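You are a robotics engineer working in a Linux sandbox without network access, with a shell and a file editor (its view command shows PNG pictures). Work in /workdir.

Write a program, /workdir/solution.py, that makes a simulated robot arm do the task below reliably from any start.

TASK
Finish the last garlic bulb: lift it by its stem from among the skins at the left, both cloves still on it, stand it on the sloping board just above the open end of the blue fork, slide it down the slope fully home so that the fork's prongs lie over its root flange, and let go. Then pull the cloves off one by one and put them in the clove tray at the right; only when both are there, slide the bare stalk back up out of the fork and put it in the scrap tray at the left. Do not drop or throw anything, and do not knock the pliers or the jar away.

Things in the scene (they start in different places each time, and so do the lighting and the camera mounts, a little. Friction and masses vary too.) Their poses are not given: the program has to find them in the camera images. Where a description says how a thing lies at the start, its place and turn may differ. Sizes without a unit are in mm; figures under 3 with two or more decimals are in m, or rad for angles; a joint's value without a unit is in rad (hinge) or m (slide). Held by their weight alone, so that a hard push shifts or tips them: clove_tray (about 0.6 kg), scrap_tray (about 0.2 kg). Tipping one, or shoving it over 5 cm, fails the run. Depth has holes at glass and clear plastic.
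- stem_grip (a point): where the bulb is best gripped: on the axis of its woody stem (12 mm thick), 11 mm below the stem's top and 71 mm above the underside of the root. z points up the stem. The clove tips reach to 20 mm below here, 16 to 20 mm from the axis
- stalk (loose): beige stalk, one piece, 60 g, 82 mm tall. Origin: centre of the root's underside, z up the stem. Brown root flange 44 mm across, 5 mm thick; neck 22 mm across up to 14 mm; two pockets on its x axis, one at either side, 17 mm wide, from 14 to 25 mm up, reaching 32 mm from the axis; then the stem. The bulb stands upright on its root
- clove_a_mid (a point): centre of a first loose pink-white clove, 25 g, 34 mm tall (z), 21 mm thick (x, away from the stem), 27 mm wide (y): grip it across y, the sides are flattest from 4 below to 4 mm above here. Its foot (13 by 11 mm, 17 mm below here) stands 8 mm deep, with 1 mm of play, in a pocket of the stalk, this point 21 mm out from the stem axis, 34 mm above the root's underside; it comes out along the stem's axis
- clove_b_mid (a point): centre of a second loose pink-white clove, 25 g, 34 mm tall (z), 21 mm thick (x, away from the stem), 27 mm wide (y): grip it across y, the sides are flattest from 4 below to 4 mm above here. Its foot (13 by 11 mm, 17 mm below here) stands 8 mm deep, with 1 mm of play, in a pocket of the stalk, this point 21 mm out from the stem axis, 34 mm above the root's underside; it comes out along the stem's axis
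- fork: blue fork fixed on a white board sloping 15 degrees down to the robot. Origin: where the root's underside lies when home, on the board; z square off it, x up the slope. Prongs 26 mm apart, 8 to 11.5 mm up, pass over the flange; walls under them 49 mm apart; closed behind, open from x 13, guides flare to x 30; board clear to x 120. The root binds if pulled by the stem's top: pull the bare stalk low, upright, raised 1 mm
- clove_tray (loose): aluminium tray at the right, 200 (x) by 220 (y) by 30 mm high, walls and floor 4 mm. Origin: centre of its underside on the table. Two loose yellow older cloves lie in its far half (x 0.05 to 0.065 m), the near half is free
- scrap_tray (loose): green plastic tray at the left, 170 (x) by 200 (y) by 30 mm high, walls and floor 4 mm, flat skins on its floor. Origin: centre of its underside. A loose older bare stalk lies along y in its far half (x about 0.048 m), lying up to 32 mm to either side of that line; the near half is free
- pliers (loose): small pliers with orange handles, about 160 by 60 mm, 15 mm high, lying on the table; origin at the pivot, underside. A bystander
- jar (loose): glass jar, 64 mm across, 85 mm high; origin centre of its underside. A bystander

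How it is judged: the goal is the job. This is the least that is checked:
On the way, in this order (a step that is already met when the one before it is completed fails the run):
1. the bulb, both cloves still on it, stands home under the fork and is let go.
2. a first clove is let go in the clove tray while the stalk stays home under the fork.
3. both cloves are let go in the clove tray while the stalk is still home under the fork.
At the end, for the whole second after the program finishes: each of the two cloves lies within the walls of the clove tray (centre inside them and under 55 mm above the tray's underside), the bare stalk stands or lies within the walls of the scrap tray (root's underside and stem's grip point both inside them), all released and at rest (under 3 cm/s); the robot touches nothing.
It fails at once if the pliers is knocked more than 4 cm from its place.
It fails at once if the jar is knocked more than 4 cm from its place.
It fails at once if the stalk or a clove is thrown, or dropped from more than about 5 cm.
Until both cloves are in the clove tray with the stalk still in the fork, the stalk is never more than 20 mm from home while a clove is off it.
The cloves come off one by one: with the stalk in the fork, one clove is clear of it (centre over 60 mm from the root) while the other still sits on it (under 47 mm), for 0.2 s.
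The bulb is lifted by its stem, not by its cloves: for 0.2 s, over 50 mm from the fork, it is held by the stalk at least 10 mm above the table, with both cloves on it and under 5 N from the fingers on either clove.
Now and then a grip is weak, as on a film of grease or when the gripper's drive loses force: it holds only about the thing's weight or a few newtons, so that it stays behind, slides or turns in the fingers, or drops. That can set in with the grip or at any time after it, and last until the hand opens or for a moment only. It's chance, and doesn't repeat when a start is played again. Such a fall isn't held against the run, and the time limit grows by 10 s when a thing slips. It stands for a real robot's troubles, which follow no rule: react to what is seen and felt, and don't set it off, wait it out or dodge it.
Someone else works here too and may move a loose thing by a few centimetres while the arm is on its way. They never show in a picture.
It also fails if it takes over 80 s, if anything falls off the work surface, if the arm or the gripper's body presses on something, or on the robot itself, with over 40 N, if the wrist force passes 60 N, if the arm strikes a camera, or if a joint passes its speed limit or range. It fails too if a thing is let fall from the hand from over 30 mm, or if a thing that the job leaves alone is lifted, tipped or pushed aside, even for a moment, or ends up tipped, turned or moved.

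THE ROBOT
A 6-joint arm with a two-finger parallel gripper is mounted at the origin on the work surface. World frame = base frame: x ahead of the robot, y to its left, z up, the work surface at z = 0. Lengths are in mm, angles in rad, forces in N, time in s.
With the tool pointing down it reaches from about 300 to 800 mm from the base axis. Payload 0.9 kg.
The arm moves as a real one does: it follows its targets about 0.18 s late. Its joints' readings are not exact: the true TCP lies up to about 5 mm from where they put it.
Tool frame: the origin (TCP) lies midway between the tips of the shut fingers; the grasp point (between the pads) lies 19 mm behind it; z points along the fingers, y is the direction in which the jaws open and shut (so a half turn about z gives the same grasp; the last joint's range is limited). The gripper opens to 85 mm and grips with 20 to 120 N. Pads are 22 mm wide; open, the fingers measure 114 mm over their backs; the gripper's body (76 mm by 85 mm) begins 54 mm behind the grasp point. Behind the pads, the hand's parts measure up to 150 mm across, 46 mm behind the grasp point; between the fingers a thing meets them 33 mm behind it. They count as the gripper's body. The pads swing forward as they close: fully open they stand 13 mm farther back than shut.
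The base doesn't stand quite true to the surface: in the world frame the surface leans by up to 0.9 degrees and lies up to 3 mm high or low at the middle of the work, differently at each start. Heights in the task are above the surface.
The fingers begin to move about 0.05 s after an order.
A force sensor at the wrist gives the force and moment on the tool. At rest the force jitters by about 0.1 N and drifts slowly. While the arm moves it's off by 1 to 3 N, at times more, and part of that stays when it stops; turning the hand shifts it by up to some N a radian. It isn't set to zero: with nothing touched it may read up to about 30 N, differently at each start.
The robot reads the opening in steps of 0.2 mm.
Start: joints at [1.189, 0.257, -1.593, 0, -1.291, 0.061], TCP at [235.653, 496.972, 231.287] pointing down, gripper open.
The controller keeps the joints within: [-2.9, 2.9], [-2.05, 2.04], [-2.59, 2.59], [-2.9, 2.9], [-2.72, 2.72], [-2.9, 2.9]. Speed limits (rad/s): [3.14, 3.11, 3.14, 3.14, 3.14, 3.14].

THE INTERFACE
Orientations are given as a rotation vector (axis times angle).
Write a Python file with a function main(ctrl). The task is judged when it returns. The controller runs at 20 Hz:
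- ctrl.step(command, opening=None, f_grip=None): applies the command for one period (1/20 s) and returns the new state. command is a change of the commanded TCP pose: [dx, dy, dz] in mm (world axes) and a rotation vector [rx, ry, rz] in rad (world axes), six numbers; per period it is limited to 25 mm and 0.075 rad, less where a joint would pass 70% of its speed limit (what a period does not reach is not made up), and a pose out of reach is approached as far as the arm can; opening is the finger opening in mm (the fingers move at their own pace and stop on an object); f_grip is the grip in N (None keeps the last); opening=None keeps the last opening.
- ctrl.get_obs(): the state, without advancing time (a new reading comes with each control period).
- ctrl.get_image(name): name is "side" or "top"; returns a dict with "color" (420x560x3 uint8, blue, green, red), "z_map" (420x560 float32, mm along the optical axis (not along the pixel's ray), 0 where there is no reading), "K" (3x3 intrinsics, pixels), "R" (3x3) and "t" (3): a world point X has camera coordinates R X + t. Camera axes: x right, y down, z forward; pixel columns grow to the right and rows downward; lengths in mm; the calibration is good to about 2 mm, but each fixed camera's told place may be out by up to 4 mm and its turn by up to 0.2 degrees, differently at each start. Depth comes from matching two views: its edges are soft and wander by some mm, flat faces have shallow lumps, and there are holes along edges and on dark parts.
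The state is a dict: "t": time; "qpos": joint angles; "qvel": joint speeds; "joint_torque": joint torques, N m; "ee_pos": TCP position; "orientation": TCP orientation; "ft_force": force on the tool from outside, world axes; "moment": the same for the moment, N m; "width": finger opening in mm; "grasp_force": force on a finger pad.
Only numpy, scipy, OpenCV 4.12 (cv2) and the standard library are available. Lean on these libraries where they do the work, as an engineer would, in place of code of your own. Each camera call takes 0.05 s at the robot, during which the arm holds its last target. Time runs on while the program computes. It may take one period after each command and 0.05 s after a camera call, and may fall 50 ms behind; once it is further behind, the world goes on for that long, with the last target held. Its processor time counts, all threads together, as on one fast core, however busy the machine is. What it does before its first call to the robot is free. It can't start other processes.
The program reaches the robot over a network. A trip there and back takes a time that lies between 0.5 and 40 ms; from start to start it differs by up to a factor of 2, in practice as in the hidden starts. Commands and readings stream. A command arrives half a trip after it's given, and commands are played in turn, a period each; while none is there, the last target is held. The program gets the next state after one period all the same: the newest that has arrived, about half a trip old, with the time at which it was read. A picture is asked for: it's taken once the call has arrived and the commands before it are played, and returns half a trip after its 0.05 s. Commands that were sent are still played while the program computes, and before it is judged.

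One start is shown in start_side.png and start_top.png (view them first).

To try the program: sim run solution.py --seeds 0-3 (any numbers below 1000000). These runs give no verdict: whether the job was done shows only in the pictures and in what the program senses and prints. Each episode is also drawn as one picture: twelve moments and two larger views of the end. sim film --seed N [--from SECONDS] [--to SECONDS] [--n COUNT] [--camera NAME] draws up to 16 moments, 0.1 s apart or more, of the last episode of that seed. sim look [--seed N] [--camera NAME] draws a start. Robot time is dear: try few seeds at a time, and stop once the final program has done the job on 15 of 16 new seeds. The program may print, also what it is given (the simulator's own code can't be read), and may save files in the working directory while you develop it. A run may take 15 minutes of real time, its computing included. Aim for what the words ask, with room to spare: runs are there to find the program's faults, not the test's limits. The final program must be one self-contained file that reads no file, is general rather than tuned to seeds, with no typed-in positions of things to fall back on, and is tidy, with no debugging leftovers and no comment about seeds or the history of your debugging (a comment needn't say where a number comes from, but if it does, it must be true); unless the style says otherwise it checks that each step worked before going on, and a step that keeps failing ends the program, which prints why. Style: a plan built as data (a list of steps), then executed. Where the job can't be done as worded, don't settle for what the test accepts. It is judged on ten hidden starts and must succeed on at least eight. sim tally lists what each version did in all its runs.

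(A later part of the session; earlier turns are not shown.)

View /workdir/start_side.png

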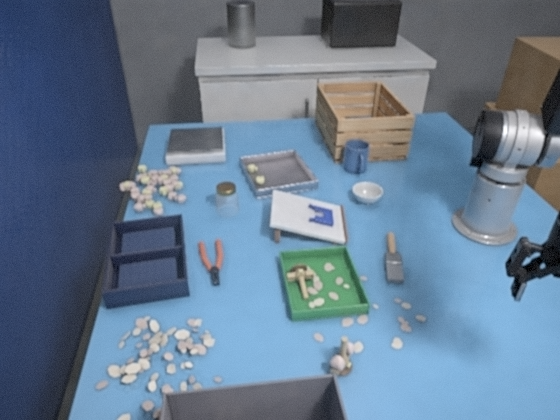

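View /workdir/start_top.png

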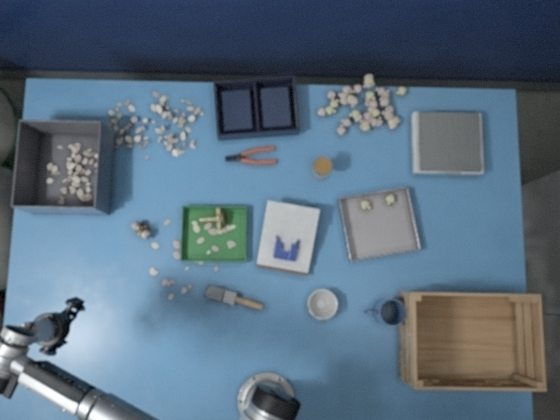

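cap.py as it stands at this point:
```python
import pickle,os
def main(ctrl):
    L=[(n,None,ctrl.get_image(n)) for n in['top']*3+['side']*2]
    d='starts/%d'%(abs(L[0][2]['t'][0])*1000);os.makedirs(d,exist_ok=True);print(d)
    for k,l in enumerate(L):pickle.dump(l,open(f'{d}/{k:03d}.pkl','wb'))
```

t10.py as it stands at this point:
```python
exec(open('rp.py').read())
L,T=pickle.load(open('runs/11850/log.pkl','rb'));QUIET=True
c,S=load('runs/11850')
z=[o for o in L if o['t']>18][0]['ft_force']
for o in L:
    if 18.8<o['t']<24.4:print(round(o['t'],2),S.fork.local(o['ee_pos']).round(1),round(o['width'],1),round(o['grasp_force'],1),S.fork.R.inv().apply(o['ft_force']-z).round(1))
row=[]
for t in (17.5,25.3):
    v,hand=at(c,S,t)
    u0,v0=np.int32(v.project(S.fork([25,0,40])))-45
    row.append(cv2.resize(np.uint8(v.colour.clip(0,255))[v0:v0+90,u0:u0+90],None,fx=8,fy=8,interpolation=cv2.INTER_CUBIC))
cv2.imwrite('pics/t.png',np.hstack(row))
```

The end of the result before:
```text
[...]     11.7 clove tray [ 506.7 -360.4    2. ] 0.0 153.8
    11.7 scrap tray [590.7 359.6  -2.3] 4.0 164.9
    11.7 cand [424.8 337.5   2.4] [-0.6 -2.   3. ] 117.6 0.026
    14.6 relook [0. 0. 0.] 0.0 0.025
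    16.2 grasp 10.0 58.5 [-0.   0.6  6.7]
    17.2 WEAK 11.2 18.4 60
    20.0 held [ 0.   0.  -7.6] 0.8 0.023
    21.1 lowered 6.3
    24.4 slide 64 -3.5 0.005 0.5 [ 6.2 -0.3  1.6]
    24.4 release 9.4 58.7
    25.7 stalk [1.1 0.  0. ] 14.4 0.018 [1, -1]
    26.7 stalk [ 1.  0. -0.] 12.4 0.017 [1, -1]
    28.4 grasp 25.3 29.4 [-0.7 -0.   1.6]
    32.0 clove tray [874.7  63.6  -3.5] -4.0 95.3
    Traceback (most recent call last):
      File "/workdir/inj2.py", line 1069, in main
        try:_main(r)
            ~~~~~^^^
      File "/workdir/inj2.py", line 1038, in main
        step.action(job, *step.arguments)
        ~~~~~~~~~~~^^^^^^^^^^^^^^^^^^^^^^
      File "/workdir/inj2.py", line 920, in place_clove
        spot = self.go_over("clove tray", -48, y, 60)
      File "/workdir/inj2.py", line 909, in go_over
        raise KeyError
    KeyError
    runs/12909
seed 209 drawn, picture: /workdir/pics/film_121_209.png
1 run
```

```bash
cd /workdir && cat > t10.py <<'E'
exec(open('rp.py').read());QUIET=True
c,S=load('runs/12909');v,_=at(c,S,32,'top')
A=cv2.resize(np.uint8(v.colour.clip(0,255)),None,fx=1.6,fy=1.6)
c,S=load('runs/5958')
B=cv2.resize(np.uint8(S.first[1].colour.clip(0,255)),None,fx=1.6,fy=1.6)
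b=S.table.moved(361.7,247.5);row=[]
for v in S.first:
    u0,v0=np.int32(v.project(b([0,0,35])))-32
    w=np.s_[v0:v0+64,u0:u0+64]
    up=lambda a:cv2.resize(np.uint8(np.clip(a,0,255)),None,fx=7,fy=7,interpolation=cv2.INTER_CUBIC)
    ch=v.chroma(w);print(np.median(ch,(0,1)),S.backdrops['top' if v is S.first[0] else 'side'][w].mean((0,1)))
    row+=[up(v.colour[w]),up(np.dstack([128+ch[...,1]*0,128+ch[...,1]*800,128+ch[...,0]*800]))]
cv2.imwrite('pics/t.png',np.vstack([np.hstack([A,B]),np.hstack(row)]))
E
python3 t10.py
```

View /workdir/pics/t.png

```text
[-0.09099771 -0.06450977] [-0.08528167 -0.0611789 ]
[-0.08263163 -0.06658126] [-0.0607653  -0.04913939]
```

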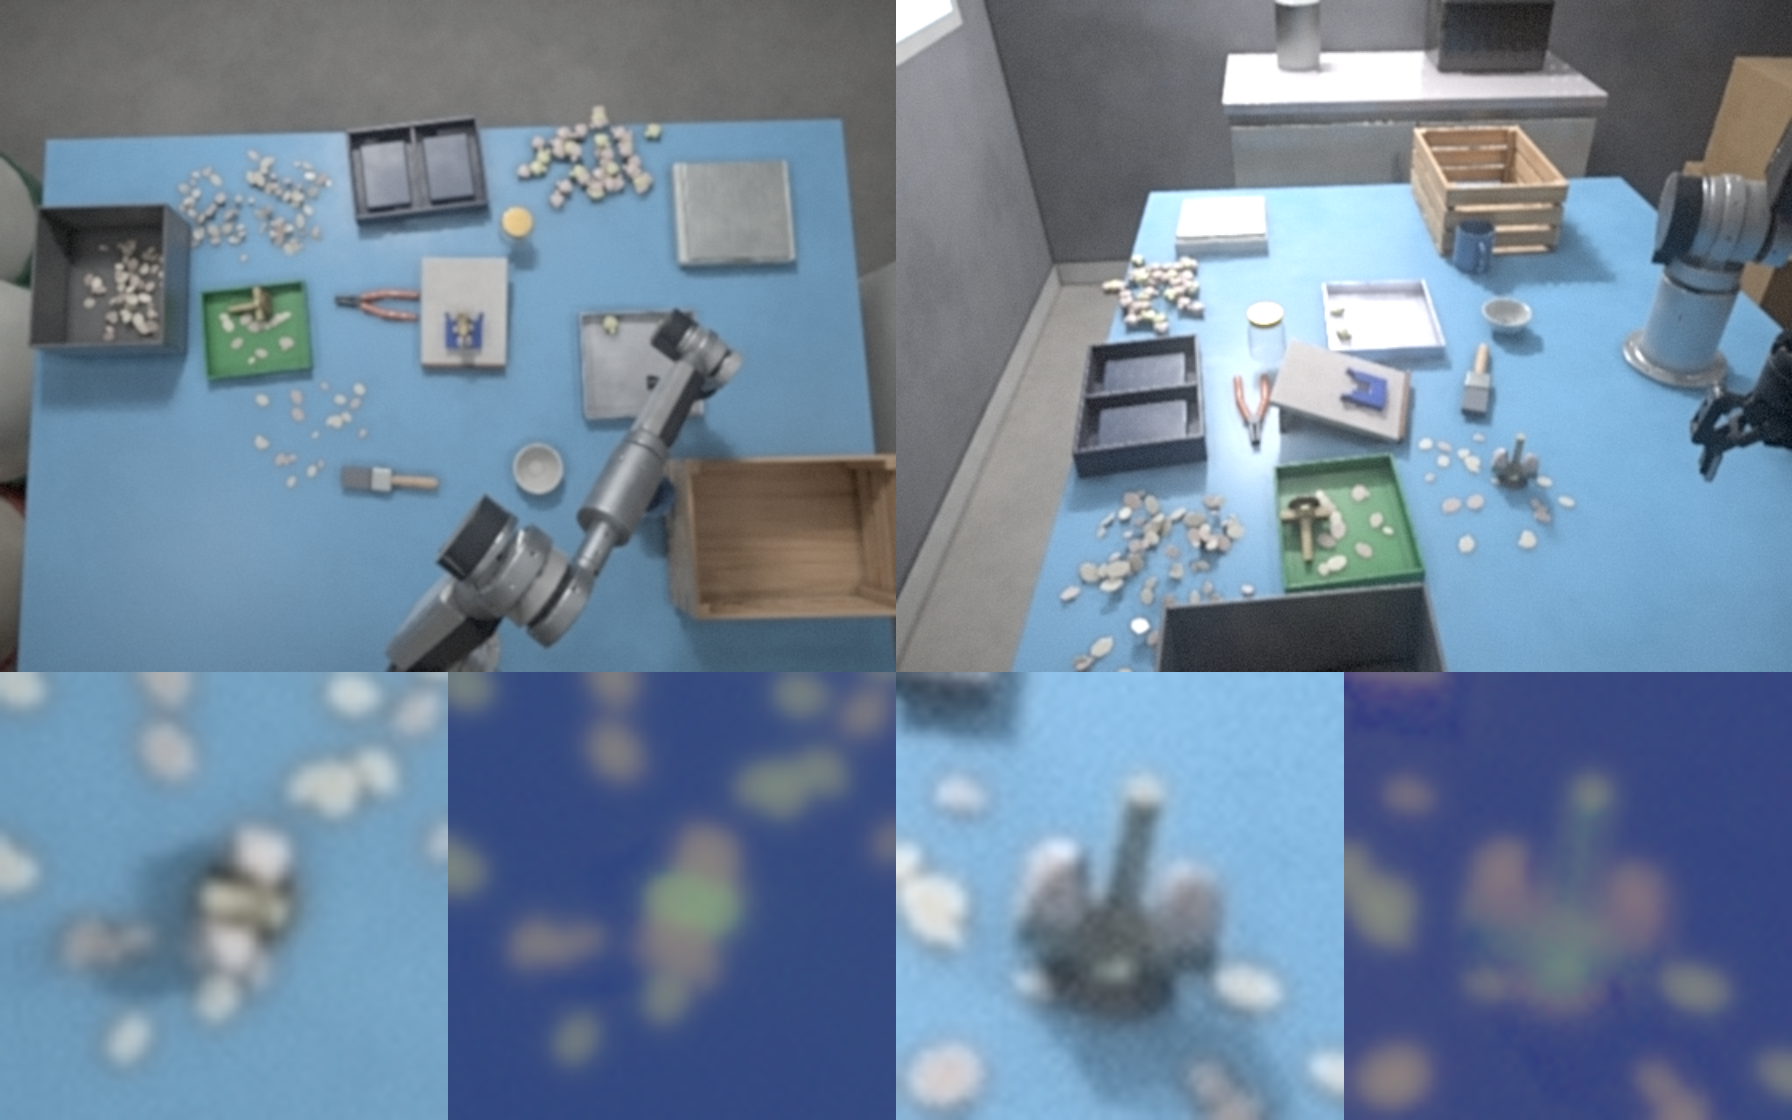

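```bash
cd /workdir && sim run cap.py --seeds 200-259 > cap.txt 2>&1; grep -c starts/ cap.txt; cat > t13.py <<'E'
exec(open('rp.py').read());QUIET=True
import copy
SC={}
for d in sorted(glob.glob('starts/*')):
    try:
        c=Fake(d);S=Scene(c);S.survey()
        C=[]
        def log(*a):C.append(a)
        S.register(S.fork)
        t=[(a[1].round().tolist(),round(a[3])) for a in C if 'tray' in a[0]]
        try:b=S.find_bulb(S.first)
        except StepFailed:b=None
        print(d,S.fork.p.round(),S.seen_fork['top'].local(S.seen_fork['side'].p).round(),round(np.degrees(S.seen_fork['top'].yaw_of(S.seen_fork['side'])),1),t,[(a[2].round().tolist(),round(a[3]),round(a[4],3)) for a in C if a[0]=='cand'],'' if b else 'NO BULB')
    except StepFailed as e:print(d,'FAIL',e)
E
python3 t13.py | sed 's/np.float64//g'
```

```text
60
starts/10364 [575. -28.  35.] [4. 6. 3.] -1.7 [([609.0, -303.0, -2.0], 171), ([529.0, 365.0, -0.0], 161)] [([0.0, 1.0, 6.0], 129, (0.021))] 
starts/10409 [481.   3.  36.] [-3. -6.  1.] -0.6 [([507.0, -345.0, 4.0], 163), ([551.0, 339.0, -2.0], 156)] [([1.0, -4.0, 3.0], 18, (0.019))] 
starts/10530 [573.  13.  37.] [ 1.  2. -1.] -0.4 [([561.0, -225.0, 1.0], 169), ([569.0, 287.0, 3.0], 161)] [([0.0, 1.0, 2.0], 9, (0.02))] 
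starts/10537 [466.  79.  36.] [-0. -3.  1.] -1.7 [([528.0, -188.0, -3.0], 168), ([592.0, 352.0, 4.0], 158)] [([0.0, 0.0, 2.0], 63, (0.023))] 
starts/10685 [476.   3.  38.] [10.  3.  2.] -1.1 [([604.0, -252.0, 2.0], 170), ([580.0, 352.0, 3.0], 163)] [([-3.0, 1.0, 0.0], 33, (0.023))] 
starts/10962 [485.   5.  37.] [-10.  -3.  -6.] -0.7 [([568.0, -290.0, -2.0], 167), ([556.0, 297.0, 6.0], 161)] [([-0.0, -2.0, -2.0], 26, (0.024))] 
starts/11016 [590. -77.  30.] [2. 0. 7.] -0.0 [([456.0, -314.0, -1.0], 174), ([572.0, 318.0, -6.0], 153)] [([-1.0, -3.0, -1.0], 57, (0.026))] 
starts/11850 [509.  85.  35.] [3. 2. 4.] -1.3 [([521.0, -313.0, -6.0], 157), ([617.0, 351.0, 3.0], 161)] [([-1.0, -3.0, 6.0], 7, (0.019))] 
starts/11861 [450. -46.  38.] [9. 4. 2.] -1.7 [([547.0, -319.0, 2.0], 168), ([503.0, 329.0, -0.0], 162)] [([0.0, -2.0, 2.0], -8, (0.036))] 
starts/12572 [515.  43.  35.] [ -6. -11.  -2.] -1.2 [([511.0, -268.0, -3.0], 166), ([555.0, 300.0, 3.0], 159)] [([-2.0, 0.0, -0.0], 141, (0.038))] 
starts/12909 [584. -34.  44.] [ 2.  9. -1.] -1.0 [([509.0, -361.0, 11.0], 154), ([593.0, 358.0, 7.0], 165)] [([-1.0, -2.0, 3.0], 118, (0.026))] 
starts/13026 [530. -87.  39.] [ 3.  9. -1.] -0.4 [([537.0, -349.0, 2.0], 155), ([561.0, 295.0, 5.0], 168)] [([-1.0, -0.0, 2.0], 53, (0.026))] 
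starts/13402 [587. -77.  36.] [-2. -5.  3.] -0.1 [([574.0, -356.0, 1.0], 174), ([586.0, 340.0, -1.0], 167)] [([-1.0, -3.0, 1.0], 25, (0.017))] 
starts/14209 [485.  -7.  43.] [ 1.  2. -9.] -1.0 [([529.0, -301.0, 3.0], 163), ([601.0, 359.0, 10.0], 159)] [([-1.0, -1.0, 2.0], 163, (0.021))] 
starts/15018 [552.  37.  38.] [4. 4. 3.] -1.1 [([626.0, -236.0, -0.0], 168), ([541.0, 348.0, 6.0], 161)] [([-2.0, -2.0, 1.0], 139, (0.024))] 
starts/1505 [ 600. -131.   41.] [  0. -11.  -3.] 1.4 [([544.0, -403.0, 8.0], 170), ([604.0, 333.0, 3.0], 165)] [([1.0, 3.0, 0.0], 126, (0.022))] 
starts/15072 [486. -17.  35.] [11.  7.  6.] -0.1 [([480.0, -390.0, 4.0], 167), ([608.0, 338.0, -1.0], 160)] [([-0.0, -0.0, 1.0], 2, (0.02))] 
starts/15601 [459.  49.  32.] [ 0.  6. -5.] 0.4 [([509.0, -219.0, -2.0], 164), ([609.0, 313.0, -3.0], 158)] [([-2.0, -4.0, -0.0], 141, (0.018))] 
starts/16087 [545.  31.  39.] [-3.  7. -5.] -0.9 [([580.0, -214.0, 6.0], 171), ([516.0, 338.0, -1.0], 153)] [([-0.0, -5.0, 4.0], 10, (0.017))] 
starts/16187 [429.  46.  37.] [-9. -7. -5.] -1.2 [([525.0, -266.0, 1.0], 163), ([581.0, 350.0, -2.0], 155)] [([-5.0, -3.0, 1.0], 127, (0.019))] 
starts/17250 [503. -60.  44.] [ 2.  7. -1.] -0.9 [([624.0, -290.0, 4.0], 163), ([608.0, 297.0, 12.0], 158)] [([-1.0, -5.0, 5.0], 46, (0.022))] 
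starts/175 [482.  15.  33.] [ 5. -4.  8.] -0.0 [([621.0, -240.0, -4.0], 173), ([621.0, 280.0, -3.0], 159)] [([-0.0, -1.0, 0.0], 50, (0.025))] 
starts/1768 [ 463. -115.   44.] [-2.  0. -8.] 0.2 [([544.0, -326.0, 11.0], 155), ([596.0, 158.0, 7.0], 148)] [([-6.0, -2.0, 1.0], 6, (0.025))] 
starts/17840 [479. -42.  37.] [ 0. -7. -2.] 0.2 [([564.0, -321.0, -2.0], 170), ([544.0, 342.0, 7.0], 159)] [([-4.0, 1.0, -1.0], 152, (0.027))] 
starts/17871 [495. -22.  37.] [ 4.  1. -5.] 0.3 [([491.0, -378.0, 3.0], 168), ([511.0, 202.0, 0.0], 150)] [([-1.0, -5.0, 2.0], 123, (0.013))] 
starts/18622 [446.  65.  34.] [-4. -7. -3.] -1.2 [([579.0, -290.0, 1.0], 138), ([531.0, 302.0, -2.0], 159)] [([-1.0, -3.0, -0.0], 131, (0.02))] 
starts/18985 [ 521. -115.   33.] [14.  8. 11.] -1.0 [([570.0, -346.0, -3.0], 170), ([546.0, 230.0, -1.0], 163)] [([3.0, 1.0, 3.0], 123, (0.031))] 
starts/19153 [641.  13.  30.] [-12.  -6.  -4.] -0.9 [([451.0, -274.0, -11.0], 158), ([527.0, 366.0, -6.0], 161)] [([0.0, -1.0, -4.0], 69, (0.034))] 
starts/1941 [634. -72.  32.] [ -4.  -2. -12.] -0.6 [([547.0, -319.0, 0.0], 168), ([635.0, 345.0, -4.0], 165)] [([-3.0, -2.0, 1.0], 153, (0.028))] 
starts/19978 [482.  73.  34.] [ 1. 10.  7.] -0.3 [([517.0, -273.0, 2.0], 168), ([629.0, 343.0, -5.0], 168)] [([-0.0, -5.0, 5.0], 44, (0.03))] 
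starts/21257 [ 488. -158.   35.] [ 3.  6. -3.] 0.3 [([514.0, -408.0, -2.0], 165), ([594.0, 172.0, 2.0], 159)] [([-0.0, -4.0, 2.0], 163, (0.024))] 
starts/21801 [412. -93.  31.] [3. 5. 9.] -0.0 [([480.0, -435.0, 1.0], 160), ([596.0, 345.0, -7.0], 156)] [([1.0, -3.0, 2.0], 44, (0.017))] 
starts/22397 [ 490. -107.   31.] [3. 0. 1.] 1.1 [([549.0, -390.0, -6.0], 168), ([617.0, 306.0, 1.0], 162)] [([-1.0, -2.0, 4.0], 9, (0.029))] 
starts/22736 [496.  -7.  34.] [ 5.  4. -1.] -1.1 [([510.0, -255.0, 1.0], 173), ([498.0, 321.0, -0.0], 156)] [([0.0, 3.0, 3.0], 127, (0.024))] 
starts/22883 [445.  45.  40.] [5. 5. 2.] -0.6 [([442.0, -200.0, 1.0], 151), ([594.0, 364.0, 10.0], 162)] [([-2.0, -1.0, 5.0], 101, (0.02))] 
starts/23492 [499.  31.  39.] [3. 2. 2.] -0.3 [([585.0, -321.0, 7.0], 171), ([601.0, 271.0, 4.0], 160)] [([-1.0, -2.0, 1.0], 143, (0.023))] 
starts/23555 [545. -72.  37.] [7. 3. 5.] -0.7 [([554.0, -380.0, -1.0], 168), ([550.0, 336.0, 4.0], 145)] [([-1.0, -4.0, 4.0], 45, (0.025))] 
starts/2388 [420.   2.  35.] [ 9.  1. -5.] -0.2 [([581.0, -351.0, 0.0], 169), ([621.0, 357.0, -4.0], 161)] [([-2.0, -1.0, 0.0], 148, (0.045))] 
starts/23961 [423.  -2.  33.] [ 1. -9. -1.] -1.7 [([533.0, -291.0, -6.0], 156), ([609.0, 233.0, -0.0], 158)] [([-1.0, -3.0, -2.0], 126, (0.027))] 
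starts/2416 [578. -32.  37.] [-6.  2. -2.] -0.9 [([541.0, -269.0, 2.0], 172), ([597.0, 315.0, -1.0], 161)] [([-1.0, 2.0, 3.0], 50, (0.019))] 
starts/2446 [443.  70.  41.] [-1.  2. -0.] -1.0 [([572.0, -277.0, 3.0], 171), ([596.0, 355.0, 7.0], 161)] [([0.0, -4.0, 2.0], 25, (0.035))] 
starts/24732 [ 547. -103.   36.] [4. 0. 5.] -0.5 [([517.0, -409.0, -1.0], 164), ([609.0, 207.0, 2.0], 161)] [([-1.0, -2.0, 1.0], 80, (0.02))] 
starts/2487 [ 538. -143.   43.] [ 3.  4. -7.] -1.2 [([562.0, -364.0, 7.0], 172), ([626.0, 324.0, 4.0], 163)] [([-3.0, -5.0, 3.0], 54, (0.035))] 
starts/25075 [576. -36.  37.] [  6.   1. -10.] -0.1 [([560.0, -325.0, -1.0], 164), ([532.0, 275.0, 6.0], 151)] [([-2.0, -1.0, 1.0], 35, (0.017))] 
starts/25082 [492.  19.  40.] [ 2. 12. -7.] -1.5 [([562.0, -216.0, 4.0], 165), ([546.0, 344.0, 2.0], 161)] [([-0.0, -3.0, 3.0], 143, (0.037))] 
starts/25869 [439.  -5.  37.] [3. 5. 3.] -0.9 [([522.0, -304.0, -2.0], 160), ([586.0, 312.0, 2.0], 172)] [([2.0, 1.0, -3.0], -12, (0.037))] 
starts/26694 [502. -39.  34.] [ 4. -2.  7.] 0.1 [([561.0, -327.0, -4.0], 171), ([645.0, 277.0, -1.0], 158)] [([0.0, -0.0, 2.0], 153, (0.023))] 
starts/26947 [570. -79.  42.] [-6. 10. -4.] -1.2 [([538.0, -349.0, 8.0], 161), ([522.0, 307.0, 1.0], 154)] [([1.0, -2.0, 5.0], 165, (0.02))] 
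starts/27291 [ 460. -115.   38.] [4. 7. 9.] -0.5 [([489.0, -387.0, 3.0], 176), ([561.0, 225.0, -2.0], 157)] [([-1.0, -1.0, 10.0], -22, (0.024))] 
starts/27361 [578. -15.  37.] [10. 10.  7.] -0.4 [([555.0, -289.0, -0.0], 172), ([571.0, 291.0, 1.0], 160)] [([-3.0, 0.0, 5.0], 16, (0.023))] 
starts/27721 [507.  79.  43.] [ 9. 10. -1.] -0.8 [([517.0, -165.0, 7.0], 168), ([601.0, 279.0, 5.0], 160)] [([0.0, -2.0, 2.0], 36, (0.029))] 
starts/2844 [508.  33.  30.] [-0. -0.  5.] -1.4 [([583.0, -206.0, -4.0], 169), ([563.0, 266.0, -7.0], 157)] [([-0.0, -3.0, 4.0], 43, (0.028))] 
starts/28487 [524.  12.  36.] [-2. -2. -0.] -1.4 [([555.0, -271.0, -2.0], 166), ([607.0, 333.0, 4.0], 168)] [([-5.0, -3.0, -1.0], 151, (0.02))] 
starts/28862 [460.  10.  35.] [-1.  5. -3.] -1.4 [([552.0, -356.0, -2.0], 168), ([580.0, 348.0, -0.0], 160)] [([-0.0, -1.0, 3.0], 6, (0.016))] 
starts/29218 [557. -98.  34.] [ -5. -11.  -4.] 0.6 [([517.0, -367.0, -1.0], 164), ([617.0, 353.0, -1.0], 161)] [([18.0, -29.0, 105.0], 167, (0.032)), ([-3.0, -4.0, 0.0], 151, (0.024))] 
starts/29469 [526. -12.  34.] [7. 1. 9.] -2.0 [([494.0, -261.0, -3.0], 159), ([618.0, 215.0, -4.0], 164)] [([-0.0, -3.0, 3.0], 13, (0.03))] 
starts/29521 [515. -75.  42.] [3. 6. 0.] 0.1 [([581.0, -383.0, 6.0], 165), ([585.0, 349.0, 10.0], 164)] [([-1.0, -2.0, -1.0], 7, (0.021))] 
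starts/29530 [509.  10.  34.] [-2.  4.  8.] -0.3 [([550.0, -424.0, -4.0], 169), ([614.0, 288.0, -0.0], 165)] [([-3.0, -4.0, 5.0], 165, (0.023))] 
starts/29991 [427. -65.  41.] [ 5.  7. -9.] -1.4 [([507.0, -334.0, 7.0], 161), ([603.0, 290.0, 3.0], 157)] [([24.0, -26.0, 66.0], 150, (0.045)), ([0.0, -2.0, 5.0], 142, (0.021))] 
starts/30139 [569.   3.  35.] [ 7.  2. -1.] 0.4 [([519.0, -280.0, 2.0], 151), ([579.0, 328.0, -3.0], 158)] [([-1.0, -2.0, 2.0], 40, (0.028))] 
starts/31011 [475.  -6.  42.] [ 2.  6. -2.] -2.2 [([457.0, -363.0, 8.0], 160), ([593.0, 225.0, 4.0], 162)] [([-1.0, -6.0, 3.0], 17, (0.023))] 
starts/31573 [530. -43.  38.] [ 4. 13. -1.] -0.7 [([504.0, -407.0, 5.0], 171), ([604.0, 277.0, -1.0], 156)] [([-2.0, -2.0, 3.0], 45, (0.024))] 
starts/32118 [552.   5.  37.] [14.  5. 14.] -1.2 [([613.0, -236.0, -3.0], 161), ([605.0, 216.0, 3.0], 156)] [([2.0, -1.0, 5.0], -19, (0.03))] 
starts/32736 [471.  10.  37.] [ 5. -1. -2.] -0.0 [([619.0, -246.0, 6.0], 162), ([615.0, 330.0, -2.0], 162)] [([-1.0, -2.0, -1.0], -12, (0.033))] 
starts/32829 [537. -41.  36.] [8. 2. 5.] -0.9 [([527.0, -265.0, 2.0], 162), ([611.0, 247.0, -1.0], 160)] [([2.0, 2.0, 4.0], 31, (0.02))] 
starts/32855 [554.  18.  38.] [5. 8. 5.] -1.4 [([569.0, -298.0, 1.0], 174), ([617.0, 358.0, 0.0], 167)] [([-1.0, -1.0, 7.0], -4, (0.021))] 
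starts/3484 [442.  13.  38.] [ 2.  4. -0.] -0.4 [([537.0, -272.0, 2.0], 149), ([613.0, 244.0, 0.0], 154)] [([-0.0, -2.0, -1.0], 10, (0.029))] 
starts/3606 [458.  -2.  35.] [10.  1. 12.] -0.6 [([519.0, -335.0, -5.0], 159), ([623.0, 233.0, 2.0], 167)] [([2.0, 6.0, 3.0], -7, (0.021))] 
starts/361 [448. -66.  32.] [-6. -9.  6.] -2.0 [([522.0, -436.0, 0.0], 169), ([562.0, 324.0, -3.0], 163)] [([1.0, -1.0, -3.0], -3, (0.024))] 
starts/395 [431.  85.  45.] [-8. -5. -5.] -1.1 [([493.0, -261.0, 9.0], 145), ([609.0, 323.0, 9.0], 165)] [([-3.0, -2.0, 3.0], 5, (0.018))] 
starts/40184 [518. -23.  36.] [-0.  3. -3.] -0.9 [([496.0, -336.0, -1.0], 166), ([532.0, 368.0, 4.0], 159)] [([-3.0, -4.0, -2.0], 122, (0.032))] 
starts/4139 [ 426. -157.   31.] [ 2. -3.  7.] -0.8 [([504.0, -396.0, -3.0], 170), ([568.0, 316.0, -7.0], 162)] [([0.0, -1.0, -0.0], 7, (0.025))] 
starts/42549 [506. -44.  29.] [-1. -6. -4.] 0.1 [([496.0, -401.0, -9.0], 174), ([636.0, 291.0, -4.0], 167)] [([0.0, -2.0, -1.0], 58, (0.026))] 
starts/43107 [541. -39.  40.] [1. 4. 6.] -0.3 [([524.0, -360.0, 4.0], 165), ([592.0, 364.0, 3.0], 160)] [([-1.0, -1.0, 6.0], 33, (0.03))] 
starts/43544 [575.  45.  42.] [ 2. -0.  1.] -0.3 [([481.0, -402.0, 3.0], 167), ([557.0, 338.0, 7.0], 153)] [([-2.0, -3.0, -0.0], 58, (0.026))] 
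starts/44030 [517. -72.  39.] [-0.  5. -3.] -0.3 [([468.0, -308.0, 6.0], 169), ([616.0, 184.0, -1.0], 158)] [([-3.0, -3.0, 2.0], 147, (0.019))] 
starts/4406 [504.  84.  43.] [18.  2.  7.] -0.7 [([412.0, -160.0, 5.0], 161), ([588.0, 348.0, 8.0], 160)] [([0.0, 2.0, 3.0], 1, (0.022))] 
starts/45764 [479.   9.  34.] [ 2.  8. -1.] -0.0 [([440.0, -250.0, 4.0], 165), ([548.0, 358.0, -6.0], 159)] [([-0.0, -1.0, 3.0], 20, (0.022))] 
starts/4700 [ 441. -134.   27.] [-2. -3.  4.] -0.7 [([471.0, -368.0, -5.0], 166), ([519.0, 340.0, -8.0], 148)] [([1.0, 2.0, 1.0], 21, (0.019))] 
starts/49946 [560.  47.  44.] [ 9.  7. -3.] -0.5 [([596.0, -214.0, 5.0], 153), ([532.0, 358.0, 8.0], 158)] [([-0.0, 2.0, 1.0], 13, (0.022))] 
starts/5077 [430. -86.  36.] [-2. -7. -1.] -1.7 [([552.0, -297.0, 1.0], 153), ([520.0, 187.0, -5.0], 156)] [([-2.0, -1.0, -3.0], -6, (0.022))] 
starts/5172 [ 454. -130.   41.] [-5.  2.  7.] -1.0 [([489.0, -397.0, 6.0], 144), ([601.0, 135.0, 5.0], 152)] [([-1.0, -2.0, -1.0], 51, (0.033))] 
starts/5281 [ 424. -114.   36.] [ -4.   1. -10.] -0.6 [([475.0, -382.0, 4.0], 169), ([627.0, 342.0, -2.0], 163)] [([-4.0, 0.0, 0.0], 4, (0.025))] 
starts/5958 [562.  79.  41.] [ 4.  9. -1.] -0.6 [([495.0, -150.0, 4.0], 163), ([611.0, 314.0, 9.0], 155)] [([0.0, 17.0, -94.0], 21, (0.089))] NO BULB
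starts/5998 [ 494. -116.   35.] [-5. -3.  1.] -0.2 [([462.0, -347.0, 0.0], 171), ([650.0, 285.0, 1.0], 149)] [([-3.0, -3.0, 1.0], 141, (0.021))] 
starts/6039 [473. -15.  33.] [-2. -1. -3.] 0.1 [([544.0, -387.0, -8.0], 158), ([556.0, 341.0, 1.0], 159)] [([-4.0, -2.0, -1.0], 135, (0.023))] 
starts/6786 [559. -48.  34.] [3. 6. 6.] -0.6 [([549.0, -300.0, -5.0], 169), ([617.0, 244.0, 1.0], 167)] [([0.0, -0.0, 1.0], 1, (0.021))] 
starts/6848 [557. -57.  33.] [-0. -2.  7.] -1.5 [([555.0, -371.0, -5.0], 172), ([499.0, 345.0, -2.0], 166)] [([1.0, 0.0, 3.0], 30, (0.021))] 
starts/6949 [501. -86.  35.] [1. 0. 0.] -1.0 [([480.0, -342.0, -1.0], 157), ([520.0, 154.0, -0.0], 158)] [([-3.0, -2.0, 4.0], 3, (0.025))] 
starts/7117 [566.  40.  40.] [7. 3. 3.] 0.5 [([483.0, -360.0, 8.0], 170), ([607.0, 359.0, 1.0], 167)] [([-1.0, -0.0, 2.0], -1, (0.02))] 
starts/7183 [512.  -2.  42.] [ -1.  10. -12.] -1.0 [([578.0, -289.0, 10.0], 168), ([626.0, 339.0, 2.0], 166)] [([-3.0, -7.0, -3.0], 39, (0.024))] 
starts/8201 [ 576. -116.   38.] [ 1.  3. -1.] -0.2 [([513.0, -417.0, 0.0], 164), ([561.0, 171.0, 4.0], 153)] [([-1.0, -4.0, 3.0], 126, (0.017))] 
starts/8794 [508. -96.  33.] [ -3. -11.  -5.] -0.6 [([522.0, -363.0, -2.0], 163), ([610.0, 257.0, -3.0], 163)] [([-3.0, -2.0, -2.0], 56, (0.027))] 
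starts/8835 [526. -51.  37.] [-2. -5. -2.] -0.4 [([464.0, -289.0, 1.0], 169), ([564.0, 343.0, 4.0], 154)] [([-3.0, 2.0, -1.0], 4, (0.023))] 
starts/9723 [ 421. -133.   38.] [-1. -2.  4.] -0.1 [([527.0, -371.0, 0.0], 162), ([587.0, 313.0, 2.0], 168)] [([1.0, -0.0, 1.0], 42, (0.026))] 
starts/9847 [500. -30.  29.] [4. 2. 8.] -1.0 [([489.0, -285.0, -9.0], 165), ([565.0, 347.0, -4.0], 162)] [([31.0, 10.0, 61.0], 69, (0.039)), ([2.0, -2.0, 2.0], 19, (0.024))]
```

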